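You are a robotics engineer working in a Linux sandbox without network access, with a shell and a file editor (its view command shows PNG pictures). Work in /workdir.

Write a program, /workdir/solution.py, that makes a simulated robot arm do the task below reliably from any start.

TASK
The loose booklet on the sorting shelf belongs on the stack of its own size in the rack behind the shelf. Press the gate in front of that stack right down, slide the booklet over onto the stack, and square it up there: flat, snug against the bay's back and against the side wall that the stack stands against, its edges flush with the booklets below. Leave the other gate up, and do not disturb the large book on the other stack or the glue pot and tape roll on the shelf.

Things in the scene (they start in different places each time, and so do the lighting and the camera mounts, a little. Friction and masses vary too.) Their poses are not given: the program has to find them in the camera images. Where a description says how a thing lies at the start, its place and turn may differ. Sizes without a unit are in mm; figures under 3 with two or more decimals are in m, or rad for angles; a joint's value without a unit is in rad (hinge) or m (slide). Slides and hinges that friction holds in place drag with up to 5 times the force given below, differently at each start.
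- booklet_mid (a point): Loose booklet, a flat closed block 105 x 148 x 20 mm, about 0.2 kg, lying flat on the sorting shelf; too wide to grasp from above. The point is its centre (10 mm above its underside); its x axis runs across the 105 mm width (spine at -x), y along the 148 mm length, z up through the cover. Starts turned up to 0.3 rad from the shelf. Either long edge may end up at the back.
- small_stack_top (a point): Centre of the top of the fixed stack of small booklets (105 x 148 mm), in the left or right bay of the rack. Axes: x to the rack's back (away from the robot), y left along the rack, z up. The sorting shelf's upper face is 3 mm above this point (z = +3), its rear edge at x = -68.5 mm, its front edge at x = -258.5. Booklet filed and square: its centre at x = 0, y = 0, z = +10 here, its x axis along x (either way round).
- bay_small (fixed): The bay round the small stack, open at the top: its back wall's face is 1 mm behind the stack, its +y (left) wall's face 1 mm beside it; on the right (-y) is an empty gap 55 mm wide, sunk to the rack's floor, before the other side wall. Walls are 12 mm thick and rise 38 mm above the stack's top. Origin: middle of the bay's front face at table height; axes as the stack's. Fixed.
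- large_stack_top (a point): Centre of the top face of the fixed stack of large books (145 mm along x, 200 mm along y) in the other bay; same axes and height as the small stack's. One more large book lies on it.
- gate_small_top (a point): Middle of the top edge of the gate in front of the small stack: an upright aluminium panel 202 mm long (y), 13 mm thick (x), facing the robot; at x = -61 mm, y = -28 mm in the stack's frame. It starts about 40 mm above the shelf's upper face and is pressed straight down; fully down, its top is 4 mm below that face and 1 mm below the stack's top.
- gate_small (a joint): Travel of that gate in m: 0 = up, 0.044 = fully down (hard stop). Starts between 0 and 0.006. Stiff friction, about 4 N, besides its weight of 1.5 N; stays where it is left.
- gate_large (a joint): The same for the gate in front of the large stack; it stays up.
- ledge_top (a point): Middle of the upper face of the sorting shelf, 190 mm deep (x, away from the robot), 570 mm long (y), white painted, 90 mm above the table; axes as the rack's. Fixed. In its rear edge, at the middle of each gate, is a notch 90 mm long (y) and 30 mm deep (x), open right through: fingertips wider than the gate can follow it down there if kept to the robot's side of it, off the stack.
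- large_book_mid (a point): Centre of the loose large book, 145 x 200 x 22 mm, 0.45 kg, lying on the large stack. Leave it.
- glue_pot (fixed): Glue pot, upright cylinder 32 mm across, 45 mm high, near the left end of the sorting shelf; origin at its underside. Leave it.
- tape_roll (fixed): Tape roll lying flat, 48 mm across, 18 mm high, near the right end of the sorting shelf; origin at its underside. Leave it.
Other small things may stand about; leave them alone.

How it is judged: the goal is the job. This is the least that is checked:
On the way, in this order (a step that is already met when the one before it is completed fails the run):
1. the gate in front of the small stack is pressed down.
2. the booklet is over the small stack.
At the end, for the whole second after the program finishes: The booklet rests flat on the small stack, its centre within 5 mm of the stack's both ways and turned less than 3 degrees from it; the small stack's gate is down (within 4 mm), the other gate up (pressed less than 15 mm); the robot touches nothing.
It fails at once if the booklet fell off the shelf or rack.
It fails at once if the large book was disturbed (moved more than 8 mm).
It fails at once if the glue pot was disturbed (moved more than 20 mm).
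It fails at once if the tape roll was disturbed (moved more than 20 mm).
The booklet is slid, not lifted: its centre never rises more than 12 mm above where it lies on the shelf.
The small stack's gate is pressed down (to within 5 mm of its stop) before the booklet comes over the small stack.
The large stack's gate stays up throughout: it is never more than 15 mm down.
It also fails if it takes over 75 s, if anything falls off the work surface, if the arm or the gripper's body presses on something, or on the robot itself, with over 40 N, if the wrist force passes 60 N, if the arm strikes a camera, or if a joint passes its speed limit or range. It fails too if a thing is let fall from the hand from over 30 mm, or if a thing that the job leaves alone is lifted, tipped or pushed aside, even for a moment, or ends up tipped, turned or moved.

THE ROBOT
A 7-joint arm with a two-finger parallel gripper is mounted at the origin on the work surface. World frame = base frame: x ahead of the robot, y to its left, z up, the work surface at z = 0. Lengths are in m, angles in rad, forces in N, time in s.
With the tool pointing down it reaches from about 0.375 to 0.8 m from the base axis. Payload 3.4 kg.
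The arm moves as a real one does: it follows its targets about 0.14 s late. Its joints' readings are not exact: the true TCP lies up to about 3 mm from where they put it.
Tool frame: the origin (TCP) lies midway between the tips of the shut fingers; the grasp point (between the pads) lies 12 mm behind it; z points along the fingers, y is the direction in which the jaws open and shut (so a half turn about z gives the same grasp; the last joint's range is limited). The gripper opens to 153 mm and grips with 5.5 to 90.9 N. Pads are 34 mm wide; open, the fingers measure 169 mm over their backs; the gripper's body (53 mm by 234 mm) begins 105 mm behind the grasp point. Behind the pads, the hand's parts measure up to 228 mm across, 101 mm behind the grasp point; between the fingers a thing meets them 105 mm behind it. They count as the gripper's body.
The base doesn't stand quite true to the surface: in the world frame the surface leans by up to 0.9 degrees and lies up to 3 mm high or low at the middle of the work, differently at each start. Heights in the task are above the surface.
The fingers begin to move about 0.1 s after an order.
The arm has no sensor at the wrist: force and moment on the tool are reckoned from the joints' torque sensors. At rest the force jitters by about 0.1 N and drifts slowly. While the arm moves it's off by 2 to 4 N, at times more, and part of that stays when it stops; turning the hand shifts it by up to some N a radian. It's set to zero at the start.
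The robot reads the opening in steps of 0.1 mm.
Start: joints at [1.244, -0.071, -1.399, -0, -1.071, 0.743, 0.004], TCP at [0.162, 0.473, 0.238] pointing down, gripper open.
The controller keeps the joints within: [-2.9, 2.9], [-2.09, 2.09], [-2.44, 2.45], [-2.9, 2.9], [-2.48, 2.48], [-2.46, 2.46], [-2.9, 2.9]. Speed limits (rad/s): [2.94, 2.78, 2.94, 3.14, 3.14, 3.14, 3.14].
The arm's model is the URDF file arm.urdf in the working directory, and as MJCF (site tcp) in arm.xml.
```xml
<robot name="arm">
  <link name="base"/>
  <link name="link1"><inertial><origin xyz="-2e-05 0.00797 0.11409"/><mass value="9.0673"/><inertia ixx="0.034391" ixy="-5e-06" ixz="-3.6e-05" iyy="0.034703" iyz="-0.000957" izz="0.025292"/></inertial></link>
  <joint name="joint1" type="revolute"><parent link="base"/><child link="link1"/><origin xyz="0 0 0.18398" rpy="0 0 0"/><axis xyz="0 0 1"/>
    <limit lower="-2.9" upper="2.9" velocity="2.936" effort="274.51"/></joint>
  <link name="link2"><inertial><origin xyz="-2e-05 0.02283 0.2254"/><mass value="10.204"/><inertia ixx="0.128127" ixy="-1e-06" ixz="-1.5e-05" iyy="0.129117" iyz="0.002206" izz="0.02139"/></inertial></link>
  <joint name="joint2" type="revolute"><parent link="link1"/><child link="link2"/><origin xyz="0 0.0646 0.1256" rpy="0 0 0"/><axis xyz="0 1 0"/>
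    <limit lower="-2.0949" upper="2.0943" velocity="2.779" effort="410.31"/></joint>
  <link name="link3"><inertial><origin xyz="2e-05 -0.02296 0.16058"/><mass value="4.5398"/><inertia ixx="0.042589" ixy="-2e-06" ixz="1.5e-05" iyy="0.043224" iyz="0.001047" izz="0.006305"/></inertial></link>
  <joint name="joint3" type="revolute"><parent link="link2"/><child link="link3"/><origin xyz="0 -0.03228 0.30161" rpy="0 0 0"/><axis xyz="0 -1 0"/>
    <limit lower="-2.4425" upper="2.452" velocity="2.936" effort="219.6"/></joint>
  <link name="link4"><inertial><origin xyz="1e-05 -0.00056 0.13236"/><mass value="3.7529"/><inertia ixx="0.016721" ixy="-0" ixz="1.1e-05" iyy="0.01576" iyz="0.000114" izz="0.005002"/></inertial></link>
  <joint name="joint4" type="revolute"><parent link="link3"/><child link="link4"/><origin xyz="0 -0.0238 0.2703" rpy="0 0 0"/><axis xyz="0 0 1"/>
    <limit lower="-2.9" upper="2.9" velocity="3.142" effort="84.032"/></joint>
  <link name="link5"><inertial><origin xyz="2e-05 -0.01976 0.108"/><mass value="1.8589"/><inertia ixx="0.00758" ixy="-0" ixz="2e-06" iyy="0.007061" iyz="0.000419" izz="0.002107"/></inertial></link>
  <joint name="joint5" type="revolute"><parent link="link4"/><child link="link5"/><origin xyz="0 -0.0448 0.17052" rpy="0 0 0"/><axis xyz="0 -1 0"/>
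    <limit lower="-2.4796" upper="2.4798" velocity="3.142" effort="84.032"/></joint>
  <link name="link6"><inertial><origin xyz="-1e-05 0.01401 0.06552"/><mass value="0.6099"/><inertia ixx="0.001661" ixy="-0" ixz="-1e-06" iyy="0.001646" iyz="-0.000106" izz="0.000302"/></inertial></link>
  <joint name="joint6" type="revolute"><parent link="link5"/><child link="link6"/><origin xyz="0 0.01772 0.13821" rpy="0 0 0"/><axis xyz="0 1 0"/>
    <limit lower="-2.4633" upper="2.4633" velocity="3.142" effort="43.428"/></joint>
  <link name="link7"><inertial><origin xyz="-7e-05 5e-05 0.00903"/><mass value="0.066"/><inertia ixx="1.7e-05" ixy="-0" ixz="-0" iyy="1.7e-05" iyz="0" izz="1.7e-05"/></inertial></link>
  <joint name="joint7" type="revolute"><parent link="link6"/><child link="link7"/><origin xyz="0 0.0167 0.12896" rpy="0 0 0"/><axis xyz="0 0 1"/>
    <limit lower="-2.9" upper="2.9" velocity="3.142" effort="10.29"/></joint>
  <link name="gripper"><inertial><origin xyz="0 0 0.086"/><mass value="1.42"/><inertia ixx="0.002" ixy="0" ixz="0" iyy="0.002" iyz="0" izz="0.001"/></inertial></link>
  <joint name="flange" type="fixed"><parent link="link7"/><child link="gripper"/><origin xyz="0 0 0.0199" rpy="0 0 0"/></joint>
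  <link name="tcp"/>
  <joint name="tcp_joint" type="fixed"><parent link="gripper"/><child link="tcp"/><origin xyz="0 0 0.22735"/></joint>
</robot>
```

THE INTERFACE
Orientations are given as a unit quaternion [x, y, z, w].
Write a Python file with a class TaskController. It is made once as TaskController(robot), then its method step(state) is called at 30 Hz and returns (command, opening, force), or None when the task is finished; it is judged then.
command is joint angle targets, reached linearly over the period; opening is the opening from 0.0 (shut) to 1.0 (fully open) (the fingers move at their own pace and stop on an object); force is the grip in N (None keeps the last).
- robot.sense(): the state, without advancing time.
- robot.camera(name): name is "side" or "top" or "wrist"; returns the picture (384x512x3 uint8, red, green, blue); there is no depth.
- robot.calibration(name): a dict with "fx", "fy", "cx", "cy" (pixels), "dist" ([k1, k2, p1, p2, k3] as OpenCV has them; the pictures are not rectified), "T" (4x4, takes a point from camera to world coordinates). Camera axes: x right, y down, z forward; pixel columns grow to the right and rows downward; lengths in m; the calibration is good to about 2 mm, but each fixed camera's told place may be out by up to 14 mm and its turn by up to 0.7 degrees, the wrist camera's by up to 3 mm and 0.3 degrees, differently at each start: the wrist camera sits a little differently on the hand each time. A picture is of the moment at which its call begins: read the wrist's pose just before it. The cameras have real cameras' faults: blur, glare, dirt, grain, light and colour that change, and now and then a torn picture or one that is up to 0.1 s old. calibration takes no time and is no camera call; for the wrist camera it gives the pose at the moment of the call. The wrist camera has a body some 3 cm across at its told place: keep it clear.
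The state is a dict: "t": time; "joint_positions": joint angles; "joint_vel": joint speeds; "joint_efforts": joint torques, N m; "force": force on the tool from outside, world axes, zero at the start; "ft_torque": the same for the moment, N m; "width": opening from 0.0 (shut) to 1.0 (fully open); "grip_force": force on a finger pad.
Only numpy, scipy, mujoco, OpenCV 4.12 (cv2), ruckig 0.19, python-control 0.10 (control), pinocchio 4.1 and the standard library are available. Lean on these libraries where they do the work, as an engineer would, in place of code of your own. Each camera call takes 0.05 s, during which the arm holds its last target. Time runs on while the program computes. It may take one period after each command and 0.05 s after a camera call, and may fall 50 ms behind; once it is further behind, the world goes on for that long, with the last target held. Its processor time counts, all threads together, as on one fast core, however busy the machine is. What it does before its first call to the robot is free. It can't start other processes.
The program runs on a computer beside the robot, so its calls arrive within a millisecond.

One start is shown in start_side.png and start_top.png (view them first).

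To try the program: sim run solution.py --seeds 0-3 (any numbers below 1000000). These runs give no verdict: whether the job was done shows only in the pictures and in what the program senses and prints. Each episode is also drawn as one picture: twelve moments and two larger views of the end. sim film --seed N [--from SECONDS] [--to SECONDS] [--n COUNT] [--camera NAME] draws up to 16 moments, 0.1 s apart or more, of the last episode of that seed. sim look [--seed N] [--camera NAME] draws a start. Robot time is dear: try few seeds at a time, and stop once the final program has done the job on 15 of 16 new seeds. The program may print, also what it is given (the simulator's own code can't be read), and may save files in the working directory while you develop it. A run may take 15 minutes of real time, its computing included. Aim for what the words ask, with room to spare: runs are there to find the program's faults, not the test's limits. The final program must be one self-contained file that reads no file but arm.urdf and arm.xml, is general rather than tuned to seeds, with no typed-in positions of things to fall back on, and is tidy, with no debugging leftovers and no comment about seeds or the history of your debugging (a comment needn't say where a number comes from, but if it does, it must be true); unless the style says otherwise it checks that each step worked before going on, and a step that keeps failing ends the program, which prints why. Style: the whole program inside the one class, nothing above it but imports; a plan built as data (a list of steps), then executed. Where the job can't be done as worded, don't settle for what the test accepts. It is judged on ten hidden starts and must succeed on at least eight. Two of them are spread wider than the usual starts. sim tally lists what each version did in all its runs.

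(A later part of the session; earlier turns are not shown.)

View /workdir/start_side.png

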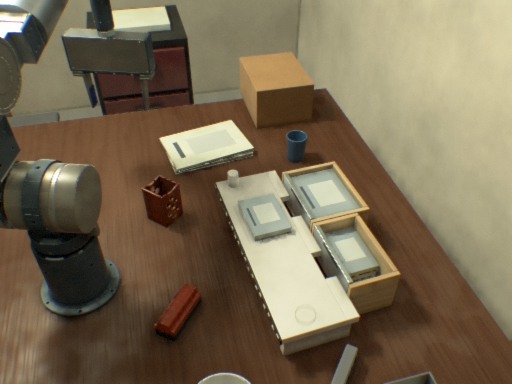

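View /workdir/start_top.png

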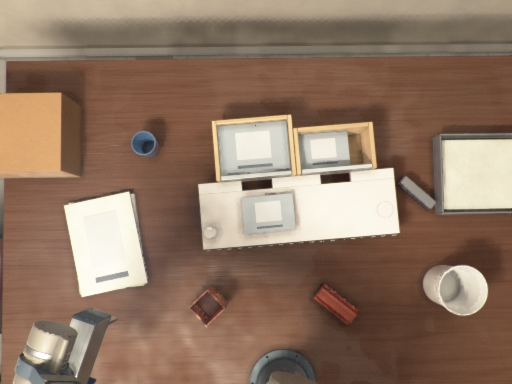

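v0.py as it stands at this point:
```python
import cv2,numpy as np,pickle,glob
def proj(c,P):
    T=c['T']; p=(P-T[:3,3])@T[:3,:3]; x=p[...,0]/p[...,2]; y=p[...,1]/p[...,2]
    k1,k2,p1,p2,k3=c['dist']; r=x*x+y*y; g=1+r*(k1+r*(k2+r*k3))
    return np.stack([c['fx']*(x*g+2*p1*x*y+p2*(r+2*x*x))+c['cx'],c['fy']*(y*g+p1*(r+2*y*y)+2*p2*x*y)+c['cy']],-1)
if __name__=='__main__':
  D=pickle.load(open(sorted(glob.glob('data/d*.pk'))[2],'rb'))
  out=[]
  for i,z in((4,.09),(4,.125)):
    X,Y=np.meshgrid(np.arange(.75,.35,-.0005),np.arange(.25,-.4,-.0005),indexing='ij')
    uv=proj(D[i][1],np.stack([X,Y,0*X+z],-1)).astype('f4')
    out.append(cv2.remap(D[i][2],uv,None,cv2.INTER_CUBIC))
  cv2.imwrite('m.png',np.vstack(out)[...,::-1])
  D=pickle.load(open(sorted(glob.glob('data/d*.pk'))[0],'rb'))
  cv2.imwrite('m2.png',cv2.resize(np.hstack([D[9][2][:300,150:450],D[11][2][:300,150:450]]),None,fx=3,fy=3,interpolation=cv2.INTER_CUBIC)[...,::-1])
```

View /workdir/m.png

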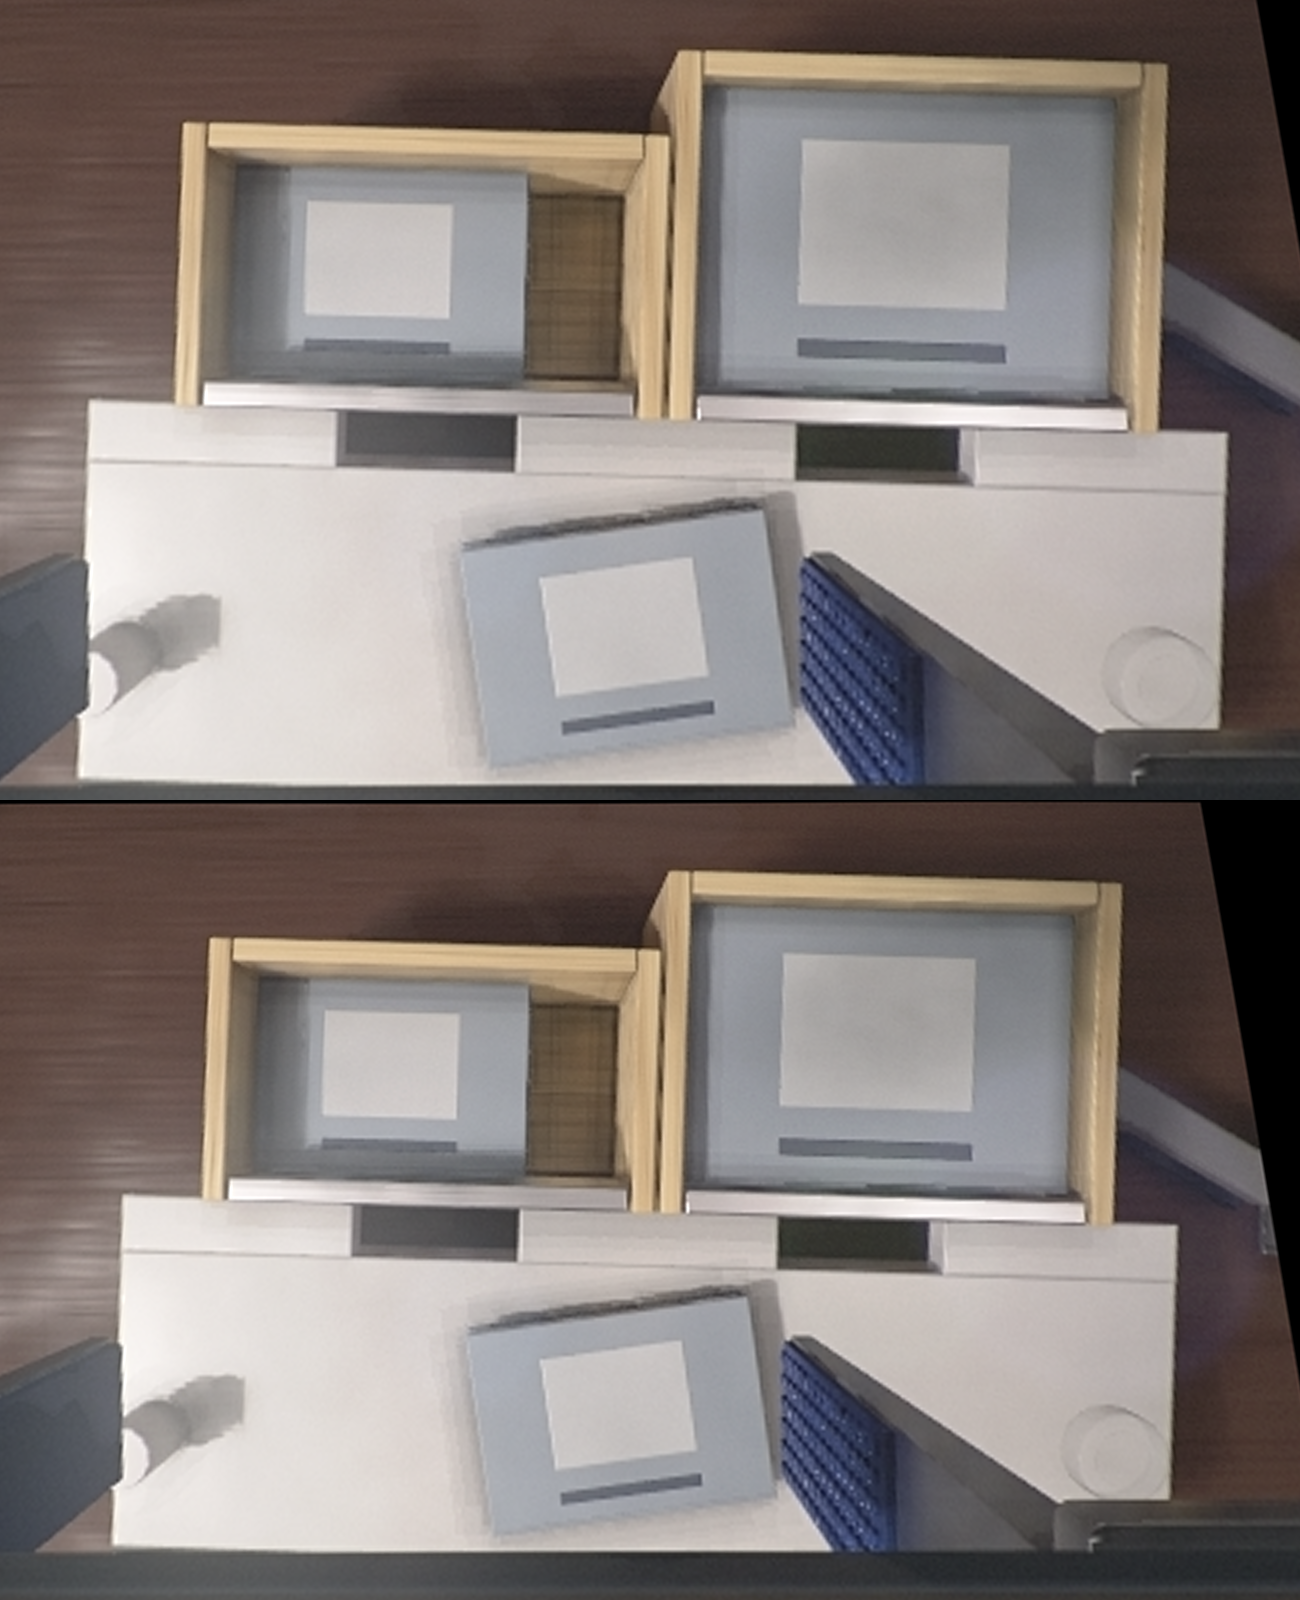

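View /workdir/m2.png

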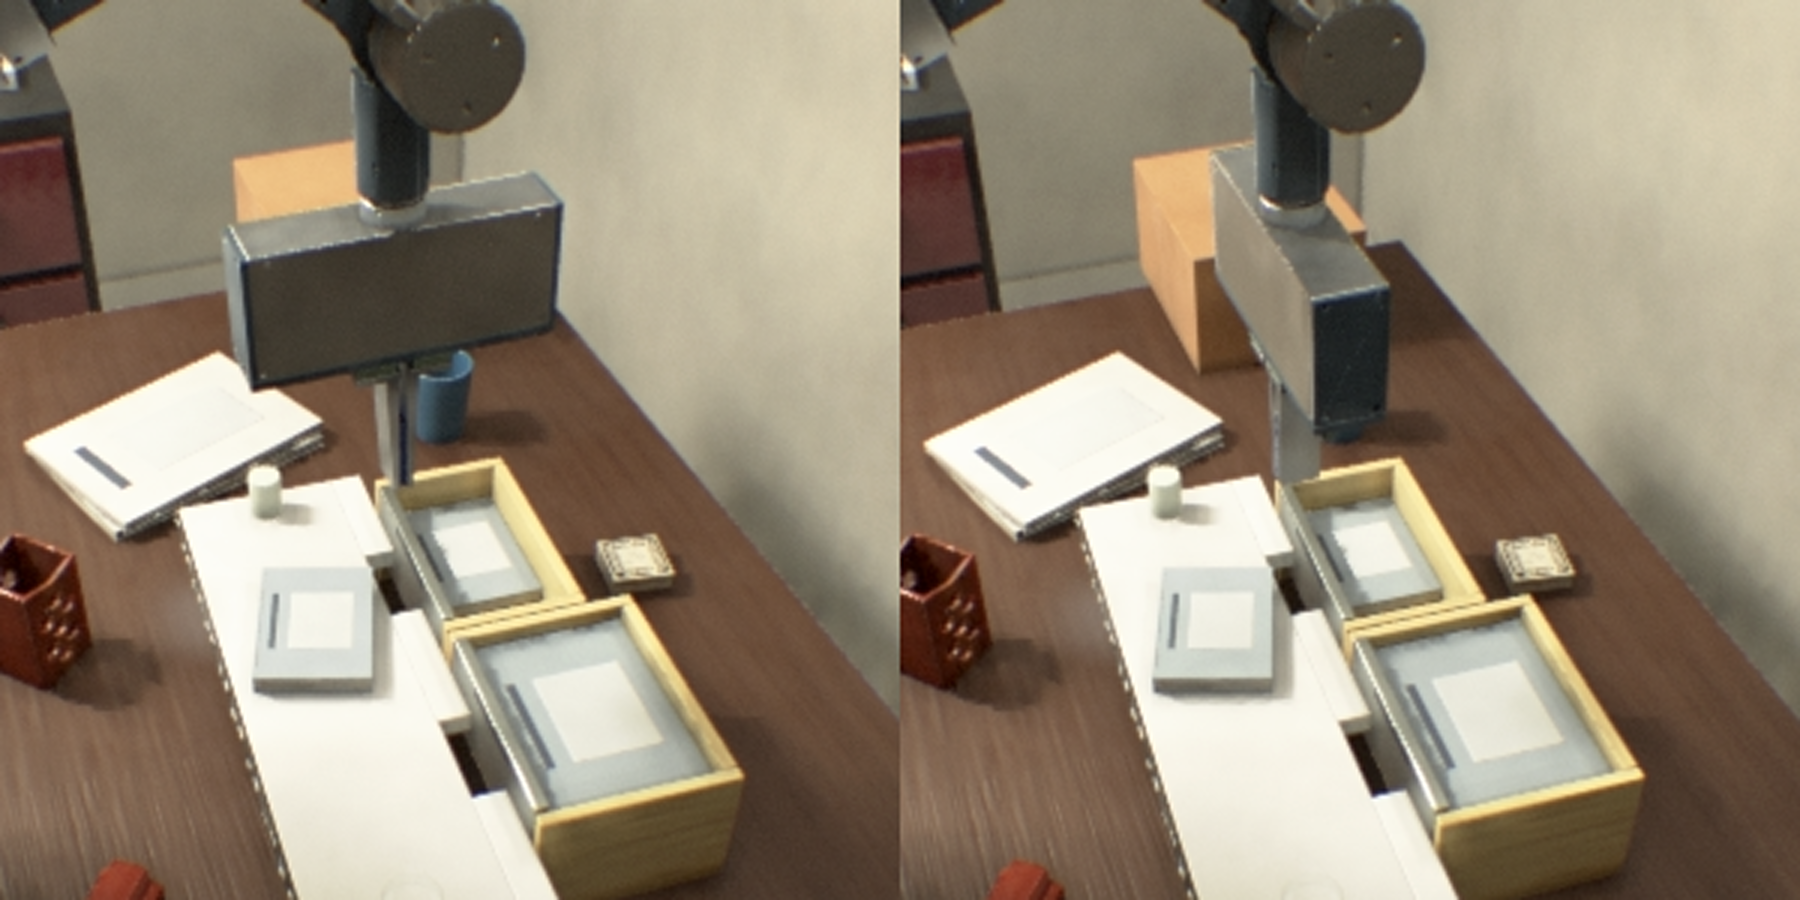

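```bash
cd /workdir; cat > solution.py <<'E'
import cv2
import mujoco
import numpy as np
from ruckig import InputParameter, Ruckig, Trajectory
from scipy.optimize import least_squares
from scipy.spatial.transform import Rotation


class TaskController:
    """Files the loose booklet on the small stack.

    The rack and the booklet are found by fitting their edges to the pictures. The
    gate is pressed down with the shut fingers. The booklet is steered along the
    shelf between the jaws, pushed over onto the stack with two fingers, and pushed
    against the bay's side and back walls until the arm feels them.

    Places are in the shelf's frame unless said otherwise: origin in the middle of
    its upper face, x to the rack's back, y left, z up. Units are m, rad, N and s.
    """

    class StepFailed(Exception):
        """A step did not do what it was meant to."""

    # The scene
    SHELF_HEIGHT = 0.090
    SHELF_HALF = (0.095, 0.285)
    NOTCH_DEPTH, NOTCH_HALF = 0.030, 0.045
    GATE_Y = 0.115                      # either gate's middle, off the shelf's middle
    GATE_X = 0.1025
    GATE_UP, GATE_DOWN = 0.040, -0.004  # heights of the gate's top
    STACK_X, STACK_Z = 0.1635, -0.003
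    STACK_OFF_GATE = 0.028
    WALL_PLAY = 0.001                   # between the stack and its two walls
    RIM_Z, BAY_HALF = 0.035, 0.114      # top of the bays' walls, half their outer width
    SMALL_BAY_BACK, LARGE_BAY_BACK = 0.229, 0.269
    BOOK_HALF = (0.0525, 0.074)
    BOOK_THICKNESS = 0.020

    # The robot
    PERIOD = 1 / 30
    MAX_OPENING = 0.153
    FINGER_HALF_WIDTH, FINGER_THICKNESS = 0.017, 0.008
    JAWS_ALONG_Y, JAWS_ALONG_X = 0.0, np.pi / 2     # turns of the hand on the shelf
    HAND_DOWN = np.diag([-1.0, 1.0, -1.0])
    # Parts of the wrist picture that the hand hides when it is open
    HAND_OUTLINES = (((0, 262), (512, 262), (512, 384), (0, 384)),
                     ((0, 232), (102, 192), (124, 198), (124, 270), (0, 270)),
                     ((322, 194), (348, 194), (424, 246), (512, 246), (512, 270), (322, 270)))

    # The way of working
    TRAVEL_Z = 0.075                    # fingertips clear the rack and all on the shelf
    WORK_Z = 0.005                      # fingertips beside the booklet
    SIDE_CLEARANCE = 0.012              # booklet to side wall on the way in
    PUSH_SPAN = 0.090                   # between the two pushing fingers
    GRIP_FORCE = 12.0
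    BUMP_FORCE = 15.0                   # ends a move that should meet nothing firm
    SEAT_FORCE = 8.0                    # means the fingers have met something firm
    GATE_FORCE = 32.0                   # more than the gate's friction can hold
    TRIES = 3
    TIME_LIMIT = 70.0

    def __init__(self, robot):
        self.robot = robot
        self.model = mujoco.MjModel.from_xml_path("arm.xml")
        self.data = mujoco.MjData(self.model)
        self.state = robot.sense()
        self.joints = np.array(self.state["joint_positions"])
        self.posture = self.joints.copy()
        self.target = self.forward(self.joints)
        self.opening = 1.0
        self.shelf = None               # shelf to world
        self.side = None                # +1 if the small stack is in the left bay, else -1
        self.mount = np.eye(4)          # correction to the wrist camera's told pose
        self.booklet = None             # x, y, turn
        self.plan = [
            ("find the rack", self.find_rack),
            ("survey the rack", self.survey_rack),
            ("feel the shelf's height", self.feel_shelf),
            ("press the gate down", self.press_gate),
            ("line the booklet up with the bay", self.line_up),
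            ("slide the booklet onto the stack", self.slide_in),
            ("square the booklet up", self.square_up),
        ]
        self.program = self.execute()

    def step(self, state):
        self.state = state
        if state["t"] > self.TIME_LIMIT:
            print("Stopped: out of time.")
            return None
        if next(self.program, "finished") == "finished":
            return None
        return self.joints.copy(), self.opening, self.GRIP_FORCE

    def execute(self):
        """Runs the plan. Steps and moves are generators that yield once a period."""
        for name, action in self.plan:
            for _ in range(self.TRIES):
                try:
                    yield from action()
                    break
                except self.StepFailed as failure:
                    print(f"Could not {name}: {failure}.")
                    yield from self.rise()
            else:
                print(f"Stopped: failed {self.TRIES} times to {name}.")
                return
        print("The booklet is filed.")

    def require(self, condition, complaint):
        if not condition:
            raise self.StepFailed(complaint)

    @property
    def stack_y(self):
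        return self.side * self.GATE_Y + self.STACK_OFF_GATE

    # ------------------------------------------------------------------ the steps

    def find_rack(self):
        """Rough pose of the rack, and which bay is the small one, from the top camera."""
        yield from self.wait(0.1)
        view = self.take_view("top")
        plane = self.pose(0.55, 0.0, self.SHELF_HEIGHT)
        turns = np.arange(-0.5, 0.51, 0.025)
        found = {side: self.search(view, plane, (0.55, 0.70), 0.004, self.rack_edges(side), turns)
                 for side in (1, -1)}
        self.side = max(found, key=lambda side: found[side][0])
        score, (x, y, turn) = found[self.side]
        self.require(score > 0.25, "nothing in the top picture looks like it")
        self.shelf = plane @ self.pose(x, y, 0.0, turn)

    def survey_rack(self):
        """Exact pose of the rack, and the booklet's, from the wrist camera.

        Seeing the rack with the hand turned both ways also shows how the camera sits.
        """
        gate_y = self.side * self.GATE_Y
        views = []
        for place, turn in (((0.03, 0.0, 0.30), self.JAWS_ALONG_Y),
                            ((0.08, gate_y + 0.05, 0.20), -self.JAWS_ALONG_X),
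                            ((0.08, gate_y - 0.05, 0.20), self.JAWS_ALONG_X)):
            views.append((yield from self.look_from(place, turn)))
            if len(views) == 1:
                self.centre_on_rack(views[0])
        support = self.fit_rack(views)
        self.require(support > 0.5, f"only {support:.0%} of its edges are where they should be")
        self.booklet = self.find_booklet(views[0])

    def feel_shelf(self):
        """Touches the shelf near the gate, clear of the booklet, to correct its height."""
        gate_y = self.side * self.GATE_Y
        spots = [np.array([0.075, y]) for y in (gate_y + self.side * 0.075, 0.0, -gate_y - self.side * 0.075)]
        spot = next((s for s in spots if self.distance_to_booklet(s) > 0.030), None)
        self.require(spot is not None, "the booklet leaves no room to touch it")
        self.opening = 0.0
        yield from self.travel(*spot, self.JAWS_ALONG_X)
        yield from self.approach((*spot, 0.008))
        touched = yield from self.feel((*spot, -0.008), self.SEAT_FORCE)
        self.require(touched is not None, "it is not where it was seen")
        self.shelf = self.shelf @ self.pose(0.0, 0.0, touched[2])
        yield from self.rise()

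    def press_gate(self):
        """Presses on the robot's side of the gate's top, following it into the notch."""
        spot = (self.GATE_X - 0.005, self.side * self.GATE_Y)
        self.opening = 0.0
        yield from self.travel(*spot, self.JAWS_ALONG_X)
        yield from self.approach((*spot, self.GATE_UP + 0.004))
        yield from self.move((*spot, self.GATE_DOWN + 0.003), speed=0.025, stop_force=self.GATE_FORCE)
        stop = yield from self.feel((*spot, self.GATE_DOWN - 0.004), self.GATE_FORCE, settle=False)
        self.require(stop is not None, "the fingers missed it")
        self.require(stop[2] < self.GATE_DOWN + 0.002,
                     f"it stopped {1000 * (stop[2] - self.GATE_DOWN):.0f} mm short")
        yield from self.rise()

    def line_up(self):
        """Steers the booklet between the jaws, lying on the shelf, to the front of its bay."""
        if self.booklet is None:
            view = yield from self.look_from((0.03, 0.0, 0.30), self.JAWS_ALONG_Y)
            self.booklet = self.find_booklet(view)
        (x, y, turn), self.booklet = self.booklet, None
        goal = (0.0, self.stack_y - self.SIDE_CLEARANCE)
        width = 2 * self.BOOK_HALF[0]
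        loose = (width + 0.020) / self.MAX_OPENING
        self.opening = loose
        yield from self.travel(x, y, self.JAWS_ALONG_X + turn)
        yield from self.settle_fingers()
        yield from self.approach((x, y, self.WORK_Z))
        self.opening = (width - 0.015) / self.MAX_OPENING
        yield from self.settle_fingers()
        held = self.state["width"] * self.MAX_OPENING
        steered = None
        if abs(held - width) < 0.005:
            steered = yield from self.move((*goal, self.WORK_Z - 0.0005), self.JAWS_ALONG_X,
                                           speed=0.10, spin=0.4, stop_force=self.BUMP_FORCE)
            yield from self.wait(0.2)
        self.opening = loose
        yield from self.settle_fingers()
        self.require(steered, f"it jammed or was not between the jaws (open {1000 * held:.0f} mm)")
        yield from self.rise()
        view = yield from self.look_from((goal[0] - 0.02, goal[1], 0.14), self.JAWS_ALONG_Y)
        x, y, turn = self.booklet = self.find_booklet(view)
        self.require(abs(y - goal[1]) < 0.006 and abs(turn) < 0.06,
                     f"it lies {1000 * (y - goal[1]):.0f} mm aside, turned {turn:.2f} rad")

    def slide_in(self):
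        """Pushes the booklet over the gate and on to the bay's back wall."""
        x, y, _ = self.booklet
        yield from self.push_back(x, y, lead=0.012)

    def square_up(self):
        """Pushes the booklet to the side wall from the gap, then to the back wall again."""
        x, y, _ = self.booklet
        reach = self.BOOK_HALF[1] + self.FINGER_THICKNESS
        start = (self.STACK_X, self.stack_y - 0.109)
        seated = self.stack_y + self.WALL_PLAY - reach
        self.opening = 0.0
        yield from self.travel(*start, self.JAWS_ALONG_Y)
        yield from self.settle_fingers()
        yield from self.approach((*start, self.WORK_Z))
        yield from self.push_home((self.STACK_X, seated, self.WORK_Z), axis=1)
        yield from self.push_back(self.STACK_X, self.stack_y, lead=0.008)
        view = yield from self.look_from((self.STACK_X - 0.02, self.stack_y, 0.13), self.JAWS_ALONG_Y)
        x, y, turn = self.fit_booklet(view, (self.STACK_X, self.stack_y, 0.0), self.STACK_Z)
        off = np.array([x - self.STACK_X, y - self.stack_y])
        self.require(np.abs(off).max() < 0.003 and abs(turn) < 0.025,
                     f"it lies {np.round(1000 * off, 1)} mm off, turned {turn:.3f} rad")

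    # --------------------------------------------------------------------- pushing

    def push_back(self, x, y, lead):
        """Pushes the booklet, now at x, y, to the back wall with two fingers on its front edge."""
        reach = self.BOOK_HALF[0] + self.FINGER_HALF_WIDTH
        start = (x - reach - lead, y)
        self.opening = self.PUSH_SPAN / self.MAX_OPENING
        yield from self.travel(*start, self.JAWS_ALONG_Y)
        yield from self.settle_fingers()
        yield from self.approach((*start, self.WORK_Z))
        yield from self.push_home((self.STACK_X + self.WALL_PLAY - reach, y, self.WORK_Z), axis=0)

    def push_home(self, seated, axis):
        """Pushes along an axis until the wall is felt, which should be with the TCP at `seated`."""
        seated, along = np.array(seated), np.eye(3)[axis]
        stop = None
        free = yield from self.move(seated - 0.005 * along, speed=0.06, stop_force=self.BUMP_FORCE)
        if free:
            stop = yield from self.feel(seated + 0.005 * along, self.SEAT_FORCE)
        yield from self.move(self.commanded_place() - 0.005 * along, speed=0.05)
        self.require(free, "it jammed on the way")
        self.require(stop is not None, "the wall was not felt")
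        short = seated[axis] - stop[axis]
        self.require(short < 0.003, f"it stopped {1000 * short:.0f} mm short of the wall")
        yield from self.rise()

    def distance_to_booklet(self, spot):
        x, y, turn = self.booklet
        local = self.pose(0.0, 0.0, 0.0, turn)[:2, :2].T @ (spot - (x, y))
        return np.linalg.norm(np.maximum(np.abs(local) - self.BOOK_HALF, 0.0))

    # ---------------------------------------------------------------------- moving

    @staticmethod
    def pose(x, y, z, turn=0.0):
        return TaskController.twist((x, y, z, 0.0, 0.0, turn))

    @staticmethod
    def twist(six):
        """The transform made of a shift and a rotation vector."""
        transform = np.eye(4)
        transform[:3, :3] = Rotation.from_rotvec(six[3:]).as_matrix()
        transform[:3, 3] = six[:3]
        return transform

    def forward(self, joints):
        self.data.qpos[:] = joints
        mujoco.mj_kinematics(self.model, self.data)
        tool = np.eye(4)
        tool[:3, :3] = self.data.site("tcp").xmat.reshape(3, 3)
        tool[:3, 3] = self.data.site("tcp").xpos
        return tool

    def aim(self, tool):
        """Sets the joint targets for a nearby tool pose, keeping the arm's posture."""
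        jacobian = np.zeros((6, 7))
        for _ in range(3):
            now = self.forward(self.joints)
            mujoco.mj_comPos(self.model, self.data)
            mujoco.mj_jacSite(self.model, self.data, jacobian[:3], jacobian[3:], self.model.site("tcp").id)
            error = np.r_[tool[:3, 3] - now[:3, 3],
                          Rotation.from_matrix(tool[:3, :3] @ now[:3, :3].T).as_rotvec()]
            inverse = jacobian.T @ np.linalg.inv(jacobian @ jacobian.T + 1e-6 * np.eye(6))
            pull = 0.03 * (self.posture - self.joints) * (0, 0, 0, 1, 1, 1, 0)
            self.joints = self.joints + inverse @ error + pull - inverse @ jacobian @ pull
        self.target = tool

    def commanded_place(self):
        return np.linalg.solve(self.shelf, self.target)[:3, 3]

    def sensed_place(self):
        return np.linalg.solve(self.shelf, self.forward(self.state["joint_positions"]))[:3, 3]

    def wait(self, seconds):
        for _ in range(round(seconds / self.PERIOD)):
            yield

    def settle_fingers(self):
        """Waits until the fingers have reached their opening or have stopped on something."""
        widths = []
        while abs(self.state["width"] - self.opening) > 0.01:
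            widths.append(self.state["width"])
            if len(widths) > 8 and np.ptp(widths[-5:]) < 0.002:
                return
            yield

    def move(self, place, turn=None, speed=0.35, spin=1.6, stop_force=None, bias=None):
        """Moves the TCP in a straight line; False if the force against it passed `stop_force`."""
        start, goal = self.target, self.target.copy()
        goal[:3, 3] = (self.shelf @ (*place, 1.0))[:3]
        if turn is not None:
            goal[:3, :3] = (self.shelf @ self.pose(0.0, 0.0, 0.0, turn))[:3, :3] @ self.HAND_DOWN
        shift = goal[:3, 3] - start[:3, 3]
        swing = Rotation.from_matrix(goal[:3, :3] @ start[:3, :3].T).as_rotvec()
        if turn is not None:
            # Turn the way that unwinds the wrist, never round the back
            now = np.linalg.solve(self.shelf, start)
            wanted = turn - np.arctan2(-now[1, 0], -now[0, 0])
            if swing[2] * wanted < -1.0:
                swing *= 1 - 2 * np.pi / np.linalg.norm(swing)
        length, angle = max(np.linalg.norm(shift), 1e-4), max(np.linalg.norm(swing), 1e-4)
        limits, profile = InputParameter(1), Trajectory(1)
        limits.target_position = [1.0]
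        limits.max_velocity = [min(speed / length, spin / angle)]
        limits.max_acceleration = [min(1.0 / length, 5.0 / angle)]
        limits.max_jerk = [8 * limits.max_acceleration[0]]
        Ruckig(1).calculate(limits, profile)
        bias = self.state["force"] if bias is None else bias
        for tick in range(1, int(np.ceil(profile.duration / self.PERIOD)) + 1):
            if stop_force and (bias - self.state["force"]) @ shift / length > stop_force:
                self.aim(self.forward(self.state["joint_positions"]))
                return False
            share = profile.at_time(min(tick * self.PERIOD, profile.duration))[0][0]
            tool = self.twist(np.r_[start[:3, 3] + share * shift, share * swing])
            tool[:3, :3] = tool[:3, :3] @ start[:3, :3]
            self.aim(tool)
            yield
        return True

    def rise(self):
        if self.shelf is not None:
            x, y, z = self.commanded_place()
            if z < self.TRAVEL_Z - 0.001:
                yield from self.move((x, y, self.TRAVEL_Z), speed=0.2)

    def travel(self, x, y, turn):
        yield from self.move((x, y, self.TRAVEL_Z), turn)
        yield from self.wait(0.15)

    def approach(self, place):
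        free = yield from self.move(place, speed=0.08, stop_force=self.BUMP_FORCE)
        self.require(free, "the fingers met something on the way down")
        yield from self.wait(0.15)

    def feel(self, place, force, settle=True):
        """Creeps towards a place; returns where the TCP met the force, or None."""
        if settle:
            yield from self.wait(0.15)
        free = yield from self.move(place, speed=0.006, stop_force=force)
        return None if free else self.sensed_place()

    # ---------------------------------------------------------------------- seeing

    def look_from(self, place, turn):
        self.opening = 1.0
        yield from self.move(place, turn)
        yield from self.settle_fingers()
        yield from self.wait(0.4)
        return self.take_view("wrist")

    def take_view(self, camera):
        """A camera's calibration with the median of three pictures, which drops a torn one."""
        view = dict(self.robot.calibration(camera))
        picture = np.median([self.robot.camera(camera) for _ in range(3)], axis=0)
        view["picture"] = cv2.GaussianBlur(picture.astype(np.float32), (0, 0), 0.7)
        clear = np.zeros(picture.shape[:2], np.uint8)
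        clear[3:-3, 3:-3] = 1
        if camera == "wrist":
            for outline in self.HAND_OUTLINES:
                cv2.fillPoly(clear, [np.array(outline, np.int32)], 0)
        view["clear"] = clear
        return view

    @staticmethod
    def project(view, frame, points, mount):
        """Pixels of points given in a frame."""
        to_camera = np.linalg.solve(view["T"] @ mount, frame)
        local = points @ to_camera[:3, :3].T + to_camera[:3, 3]
        lens = np.array([[view["fx"], 0, view["cx"]], [0, view["fy"], view["cy"]], [0, 0, 1]])
        pixels, _ = cv2.projectPoints(local.reshape(-1, 3), np.zeros(3), np.zeros(3), lens,
                                      np.array(view["dist"]))
        return pixels.reshape(*points.shape[:-1], 2)

    @staticmethod
    def sample(image, pixels):
        return cv2.remap(image, pixels.astype(np.float32), None, cv2.INTER_LINEAR)

    @staticmethod
    def dot_edges(edges, spacing):
        """Points along level edges (from, to, z), and the normals to their right."""
        points, normals = [], []
        for start, end, z in edges:
            run = np.subtract(end, start)
            count = max(int(np.linalg.norm(run) / spacing), 2)
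            for share in (np.arange(count) + 0.5) / count:
                points.append((*(start + share * run), z))
                normals.append(np.array([run[1], -run[0], 0.0]) / np.linalg.norm(run))
        return np.array(points), np.array(normals)

    def rack_edges(self, side):
        """Outline of the shelf, its notches and the bays' rims, with the light side on the left."""
        x, y = self.SHELF_HALF
        outer = self.GATE_Y + self.BAY_HALF
        edges = [((x, outer), (x, y), 0.0), ((x, y), (-x, y), 0.0), ((-x, y), (-x, -y), 0.0),
                 ((-x, -y), (x, -y), 0.0), ((x, -y), (x, -outer), 0.0)]
        for bay in (1, -1):
            middle, front = bay * self.GATE_Y, x - self.NOTCH_DEPTH
            right, left = middle - self.NOTCH_HALF, middle + self.NOTCH_HALF
            edges += [((x, right), (front, right), 0.0), ((front, right), (front, left), 0.0),
                      ((front, left), (x, left), 0.0)]
            back = self.SMALL_BAY_BACK if bay == side else self.LARGE_BAY_BACK
            flank = ((back, bay * outer), (x, bay * outer))[::bay]
            edges += [((back, middle - self.BAY_HALF), (back, middle + self.BAY_HALF), self.RIM_Z),
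                      (*flank, self.RIM_Z)]
        return edges

    def booklet_edges(self):
        """Outline of the cover, which is darker than the shelf, with the light side on the left."""
        x, y = self.BOOK_HALF
        corners = [(x, y), (x, -y), (-x, -y), (-x, y)]
        return [(corners[i - 1], corners[i], 0.0) for i in range(4)]

    def search(self, view, plane, half_size, cell, edges, turns):
        """Best match of an outline anywhere in a patch of a plane: score and (x, y, turn)."""
        xs, ys = (np.arange(-half, half, cell) for half in half_size)
        grid = np.stack(np.meshgrid(xs, ys, [0.0], indexing="ij"), -1)[:, :, 0]
        pixels = self.project(view, plane, grid, self.mount)
        flat = cv2.GaussianBlur(np.log(self.sample(view["picture"][..., 0], pixels) + 20), (0, 0), 1.0)
        slope = np.dstack(np.gradient(flat))
        slope /= np.linalg.norm(slope, axis=2, keepdims=True) + 0.02
        slope *= cv2.erode(self.sample(view["clear"], pixels), np.ones((5, 5)))[..., None]
        points, normals = self.dot_edges(edges, cell)
        best = (-np.inf, None)
        for turn in turns:
            rotation = self.pose(0.0, 0.0, 0.0, turn)[:2, :2]
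            cells = np.round(points[:, :2] @ rotation.T / cell).astype(int)
            low = cells.min(axis=0)
            template = np.zeros((*(cells.max(axis=0) - low + 1), 2), np.float32)
            np.add.at(template, tuple((cells - low).T), -normals[:, :2] @ rotation.T / len(points))
            _, score, _, (column, row) = cv2.minMaxLoc(cv2.matchTemplate(slope, template, cv2.TM_CCORR))
            if score > best[0]:
                best = (score, (xs[row - low[0]], ys[column - low[1]], turn))
        return best

    def match_edges(self, view, frame, points, normals, reach, light_inside):
        """Seeks each point's edge in the picture, within `reach` pixels across it.

        Returns the edges' pixels, the directions across them, which points were in
        clear view, and which of those had an edge.
        """
        pixels = self.project(view, frame, points, self.mount)
        along = self.project(view, frame, points + 0.001 * np.cross(normals, (0, 0, 1)), self.mount) - pixels
        along /= np.linalg.norm(along, axis=1, keepdims=True)
        across = along[:, ::-1] * (1, -1)
        offsets = np.arange(-reach - 1, reach + 1.1, 0.5)
        lines = pixels[:, None] + offsets[:, None] * across[:, None]
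        clear = self.sample(view["clear"], lines).all(axis=1)
        colours = np.mean([self.sample(view["picture"], lines + k * along[:, None]) for k in range(-2, 3)], axis=0)
        change = colours[:, 2:] - colours[:, :-2]
        if light_inside:
            strength = -change.mean(axis=2)
        else:
            brightening = change.mean(axis=2, keepdims=True)
            strength = np.linalg.norm(3 * change - 2.5 * brightening, axis=2)
        peak = strength[:, 1:-1].argmax(axis=1) + 1
        before, at, after = (strength[np.arange(len(points)), peak + k] for k in (-1, 0, 1))
        found = clear & (at > 3.0) & (at >= before) & (at >= after)
        offset = offsets[peak + 1] + 0.25 * (after - before) / np.maximum(2 * at - before - after, 1e-3)
        return pixels + offset[:, None] * across, across, clear, found

    def centre_on_rack(self, view):
        """Carries the rough pose of the rack over from the top camera to the wrist camera."""
        score, (x, y, turn) = self.search(view, self.shelf, (0.34, 0.36), 0.003, self.rack_edges(self.side)[:8],
                                          np.arange(-0.04, 0.041, 0.01))
        self.require(score > 0.2, "the wrist camera does not see it")
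        self.shelf = self.shelf @ self.pose(x, y, 0.0, turn)

    def fit_rack(self, views):
        """Fits the rack's pose and the camera's mount; returns the share of edges that agree."""
        points, normals = self.dot_edges(self.rack_edges(self.side), 0.008)
        start = self.shelf
        spread = np.array([0.05, 0.05, 0.01, 0.02, 0.02, 0.2] + [0.002] * 3 + [0.003] * 3)
        guess = np.zeros(12)
        self.mount = np.eye(4)
        for reach in (9, 5, 3):
            matches, sought = [], 0
            for view in views:
                pixels, across, clear, found = self.match_edges(view, self.shelf, points, normals, reach, True)
                eye = np.linalg.solve(self.shelf, view["T"])[:3, 3]
                skyline = np.sum((eye - points) * normals, axis=1) < 0   # the face below is hidden
                sought += np.sum(clear & skyline)
                use = found & skyline
                if use.any():
                    matches.append((view, points[use], pixels[use], across[use]))
            if not matches:
                return 0.0

            def misfit(values):
                shelf, mount = start @ self.twist(values[:6]), self.twist(values[6:])
                errors = [np.sum((self.project(view, shelf, spots, mount) - pixels) * across, axis=1)
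                          for view, spots, pixels, across in matches]
                return np.concatenate(errors + [0.7 * values / spread])

            fit = least_squares(misfit, guess, x_scale=spread, loss="cauchy", f_scale=reach / 5, max_nfev=12)
            guess = fit.x
            self.shelf, self.mount = start @ self.twist(guess[:6]), self.twist(guess[6:])
        return np.sum(np.abs(fit.fun[:-12]) < 1.5) / sought

    def find_booklet(self, view):
        """The booklet's x, y and turn, wherever it lies on the shelf."""
        plane = self.shelf @ self.pose(0.0, 0.0, self.BOOK_THICKNESS)
        score, rough = self.search(view, plane, (0.125, 0.27), 0.002, self.booklet_edges(),
                                   np.arange(-0.7, 0.71, 0.035))
        self.require(score > 0.15, "the booklet is not seen on the shelf")
        return self.fit_booklet(view, rough, 0.0)

    def fit_booklet(self, view, rough, floor):
        """Refines the x, y and turn of the booklet lying at the height `floor`."""
        points, normals = self.dot_edges(self.booklet_edges(), 0.005)

        def cover(values):
            return self.shelf @ self.pose(values[0], values[1], floor + self.BOOK_THICKNESS, values[2])

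        guess = np.array(rough)
        for reach in (6, 3):
            pixels, across, clear, found = self.match_edges(view, cover(guess), points, normals, reach, False)
            self.require(found.sum() > 0.3 * len(points), "the booklet's edges are not seen")

            def misfit(values):
                return np.sum((self.project(view, cover(values), points, self.mount) - pixels) * across, axis=1)[found]

            fit = least_squares(misfit, guess, x_scale=(0.001, 0.001, 0.01), loss="cauchy", f_scale=reach / 5)
            guess = fit.x
        self.require(np.sum(np.abs(fit.fun) < 1.5) > 0.5 * clear.sum(), "the booklet's outline does not fit")
        return guess
E
cat > off.py <<'E'
import cv2,numpy as np,pickle,glob,time,sys
from solution import TaskController as C
from scipy.spatial.transform import Rotation as Rot
np.set_printoptions(precision=4,suppress=True,linewidth=160)
class R:
    def sense(s): return {'joint_positions':[1.244,-.071,-1.399,0,-1.071,.743,0]}
    def calibration(s,n): return s.d[1]
    def camera(s,n): return s.d[2]
def draw(c,v,frame,edges,im,col):
    p,n=c.dot_edges(edges,.006)
    for u in c.project(v,frame,p,c.mount): cv2.circle(im,tuple(np.clip(np.round((u*2+.5)*4),-1e5,1e5).astype(int).tolist()),4,col,-1,cv2.LINE_AA,2)
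if __name__=='__main__':
  rows=[]
  for f in sorted(glob.glob('data/d*.pk')):
    D=pickle.load(open(f,'rb')); r=R(); c=C(r); r.d=D[0]
    for i in (4,8):
        T=np.eye(4);T[:3,3],T[:3,:3]=D[i][3]; print((np.linalg.inv(T)@D[i][1]['T'])[:3,3])
    t=time.process_time(); list(c.find_rack()); print('side',c.side,c.shelf[:3,3],time.process_time()-t)
    V=[]
    for i in (4,6,7,8,10): r.d=D[i]; V.append(c.take_view('wrist'))
    t=time.process_time(); c.centre_on_rack(V[0]); print(c.shelf[:3,3],time.process_time()-t)
    t=time.process_time(); print(c.fit_rack(V),c.shelf[:3,3],Rot.from_matrix(c.shelf[:3,:3]).as_rotvec(),c.mount[:3,3],Rot.from_matrix(c.mount[:3,:3]).as_rotvec(),time.process_time()-t)
    for v in V[2::-1]:
      try: t=time.process_time(); b=c.find_booklet(v); print(b,time.process_time()-t)
      except Exception as e: print(e)
    row=[]
    for v in (V[0],V[3]):
        im=cv2.resize(v['picture'].astype('u1'),None,fx=2,fy=2)
        draw(c,v,c.shelf,c.rack_edges(c.side),im,(255,0,0)); draw(c,v,c.shelf@c.pose(b[0],b[1],.02,b[2]),c.booklet_edges(),im,(0,255,0)); row.append(im[:550])
    rows.append(np.hstack(row))
  cv2.imwrite('m.png',np.vstack(rows)[...,::-1])
E
python3 off.py
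```

View /workdir/m.png

```text
[-0.0654 -0.0236 -0.2069]
[-0.0654 -0.0236 -0.2069]
side 1 [0.488 0.016 0.09 ] 2.7182380850000003
[0.4952 0.0006 0.09  ] 0.27449238200000003
0.9814814814814815 [ 0.4965 -0.0025  0.0887] [-0.0023  0.0181 -0.0367] [ 0.0008 -0.0022 -0.0002] [-0.0012  0.0029  0.0027] 0.44495559699999987
the booklet's outline does not fit
the booklet's outline does not fit
[ 0.009   0.0583 -0.2806] 0.8236783770000002
[-0.0654 -0.0236 -0.2069]
[-0.0654 -0.0236 -0.2069]
side -1 [ 0.548 -0.06   0.09 ] 2.6617743029999996
[ 0.5293 -0.0644  0.09  ] 0.2867630590000001
0.9597197898423818 [ 0.5306 -0.0632  0.0854] [0.0112 0.0018 0.0967] [-0.001  -0.0038 -0.0003] [-0.0041 -0.0006 -0.001 ] 0.6123713380000009
the booklet's outline does not fit
the booklet's outline does not fit
[ 0.0024  0.0331 -0.2288] 0.4029910979999993
[-0.0654 -0.0236 -0.2069]
[-0.0654 -0.0236 -0.2069]
side 1 [ 0.46  -0.068  0.09 ] 1.8900267079999988
[ 0.6403 -0.047   0.09  ] 0.21625942400000042
0.5533088235294118 [ 0.6379 -0.0363  0.1092] [ 0.0312  0.0137 -0.035 ] [0.0003 0.0004 0.0002] [-0.0012 -0.0068  0.0023] 0.7295480559999987
the booklet's outline does not fit
[-0.0306  0.0991  0.0041] 0.43147610199999775
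[-0.0302  0.0984  0.0051] 0.4294931770000012
```

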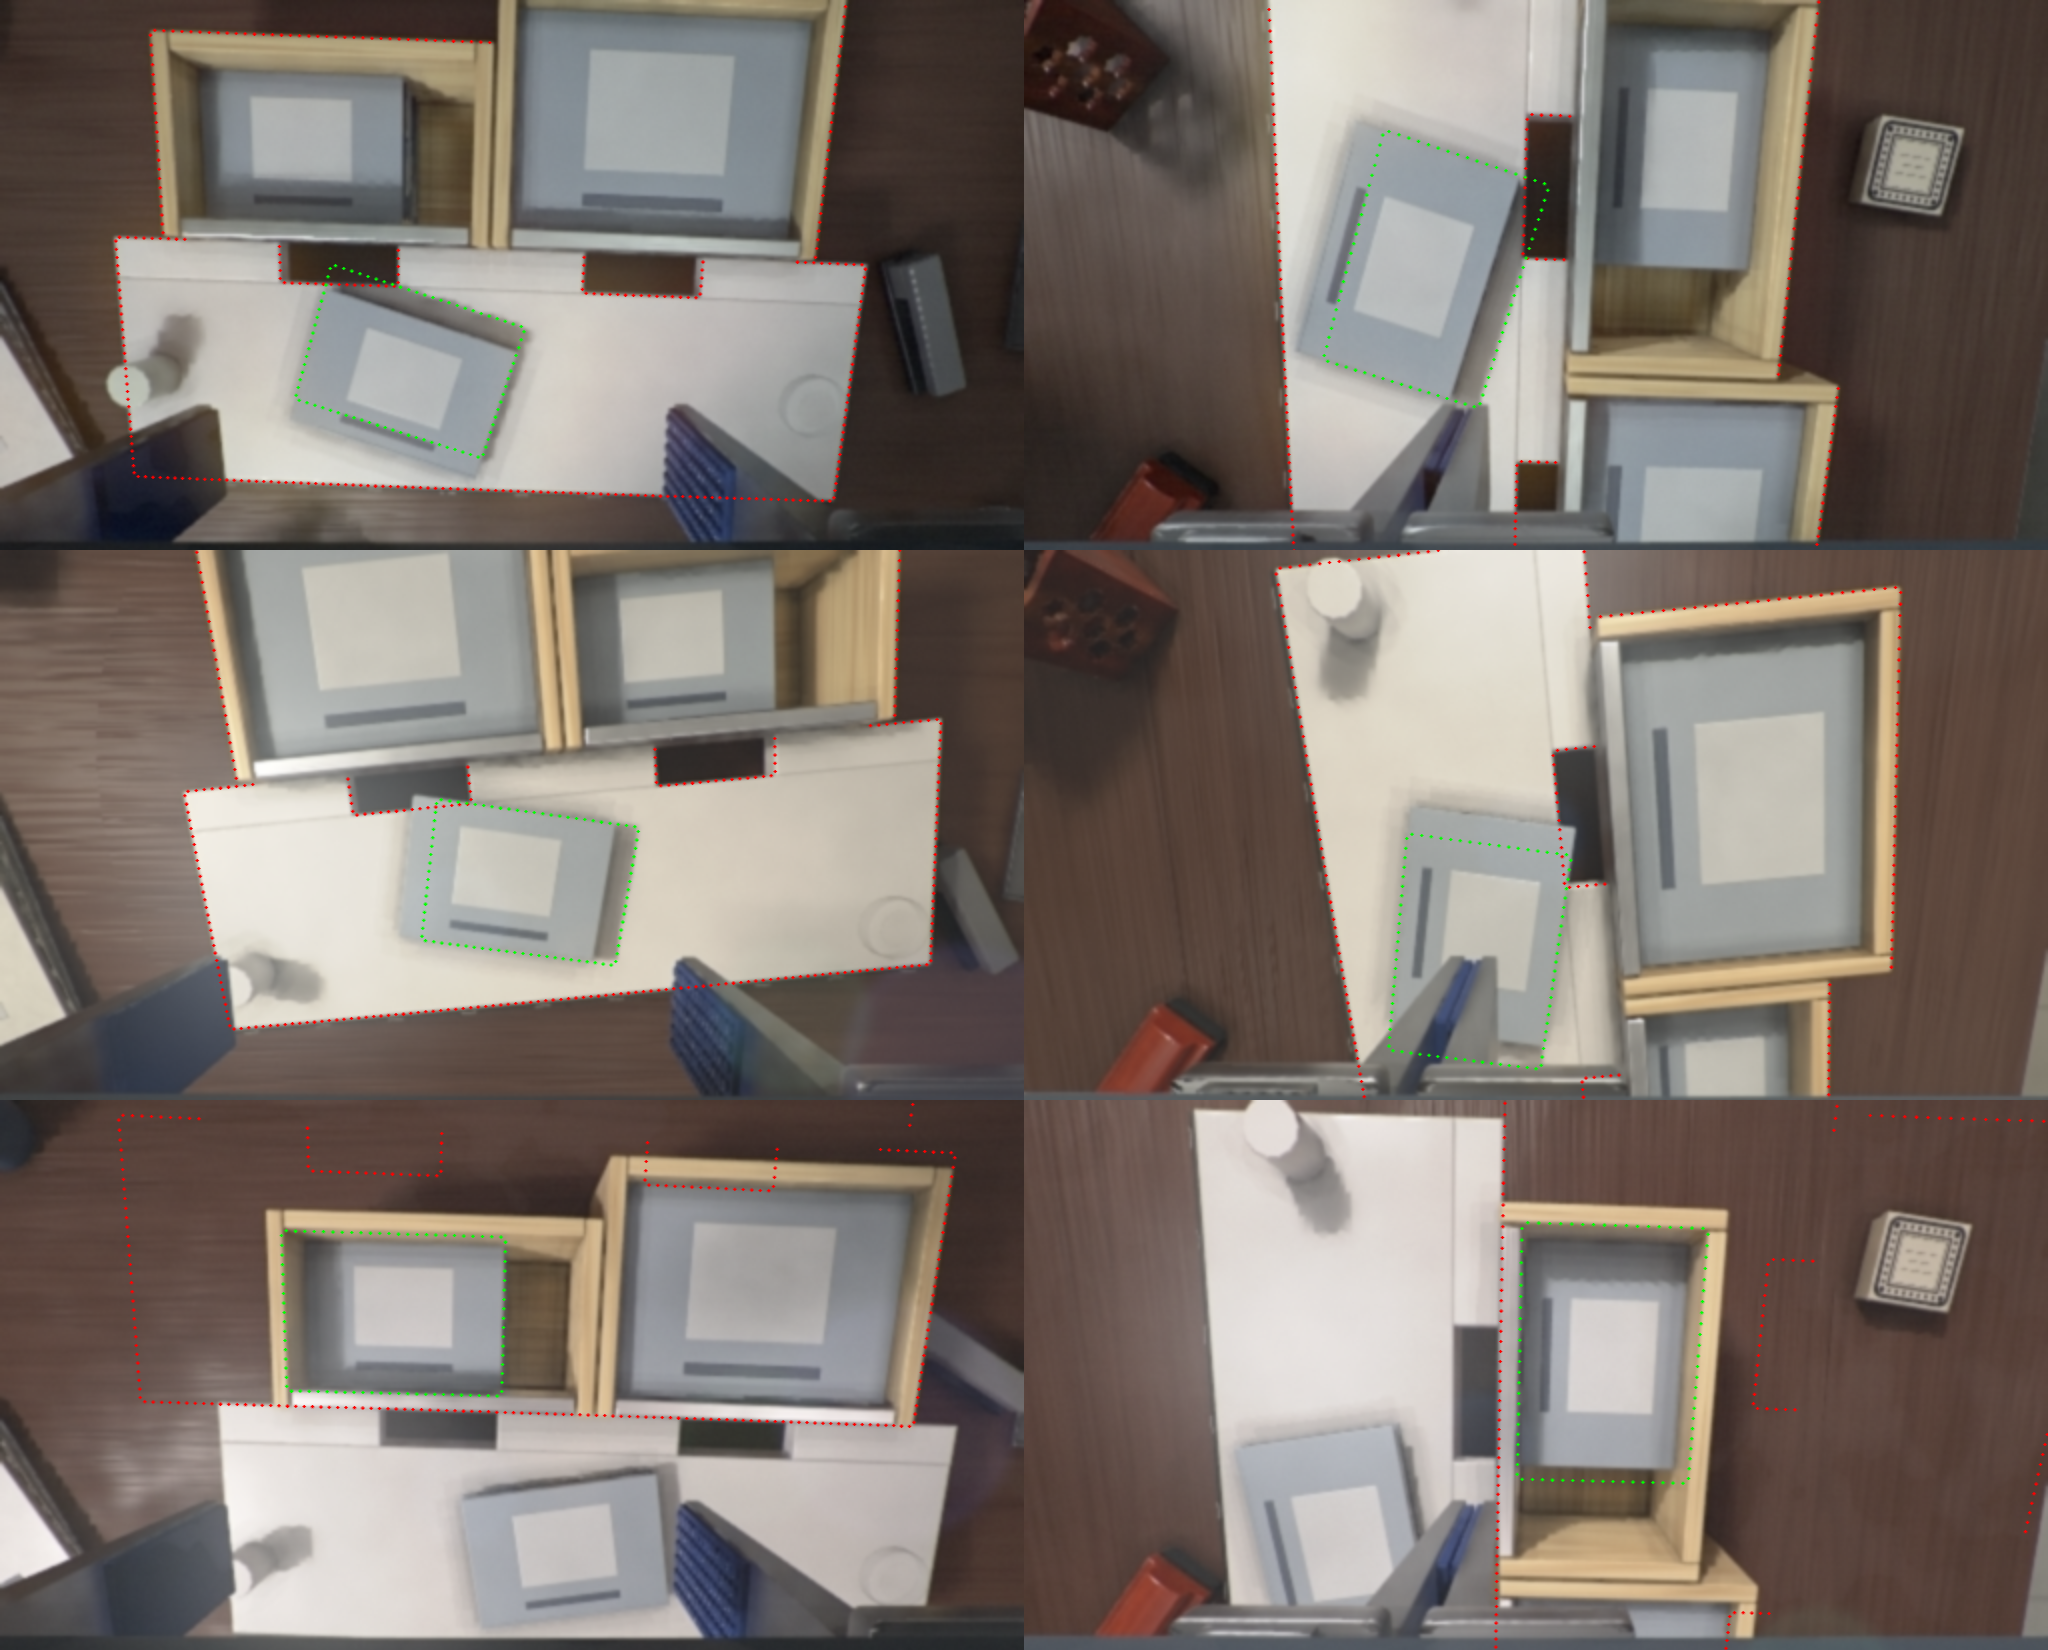

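```bash
cd /workdir; python3 -c "
import cv2,numpy as np,pickle,glob
r=[]
for f in sorted(glob.glob('data/d*.pk')):
    D=pickle.load(open(f,'rb')); row=[]
    for i in (4,6,8):
        im=cv2.GaussianBlur(D[i][2].astype('f4'),(0,0),.7); c=np.log((im[...,2]+10)/(im[...,0]+10)); row.append(np.clip(128+c*400,0,255)[:280])
    r.append(np.hstack(row))
cv2.imwrite('m.png',np.vstack(r))"
```

View /workdir/m.png

```text
[ WARN:0@0.284] global loadsave.cpp:1063 imwrite_ Unsupported depth image for selected encoder is fallbacked to CV_8U.
```

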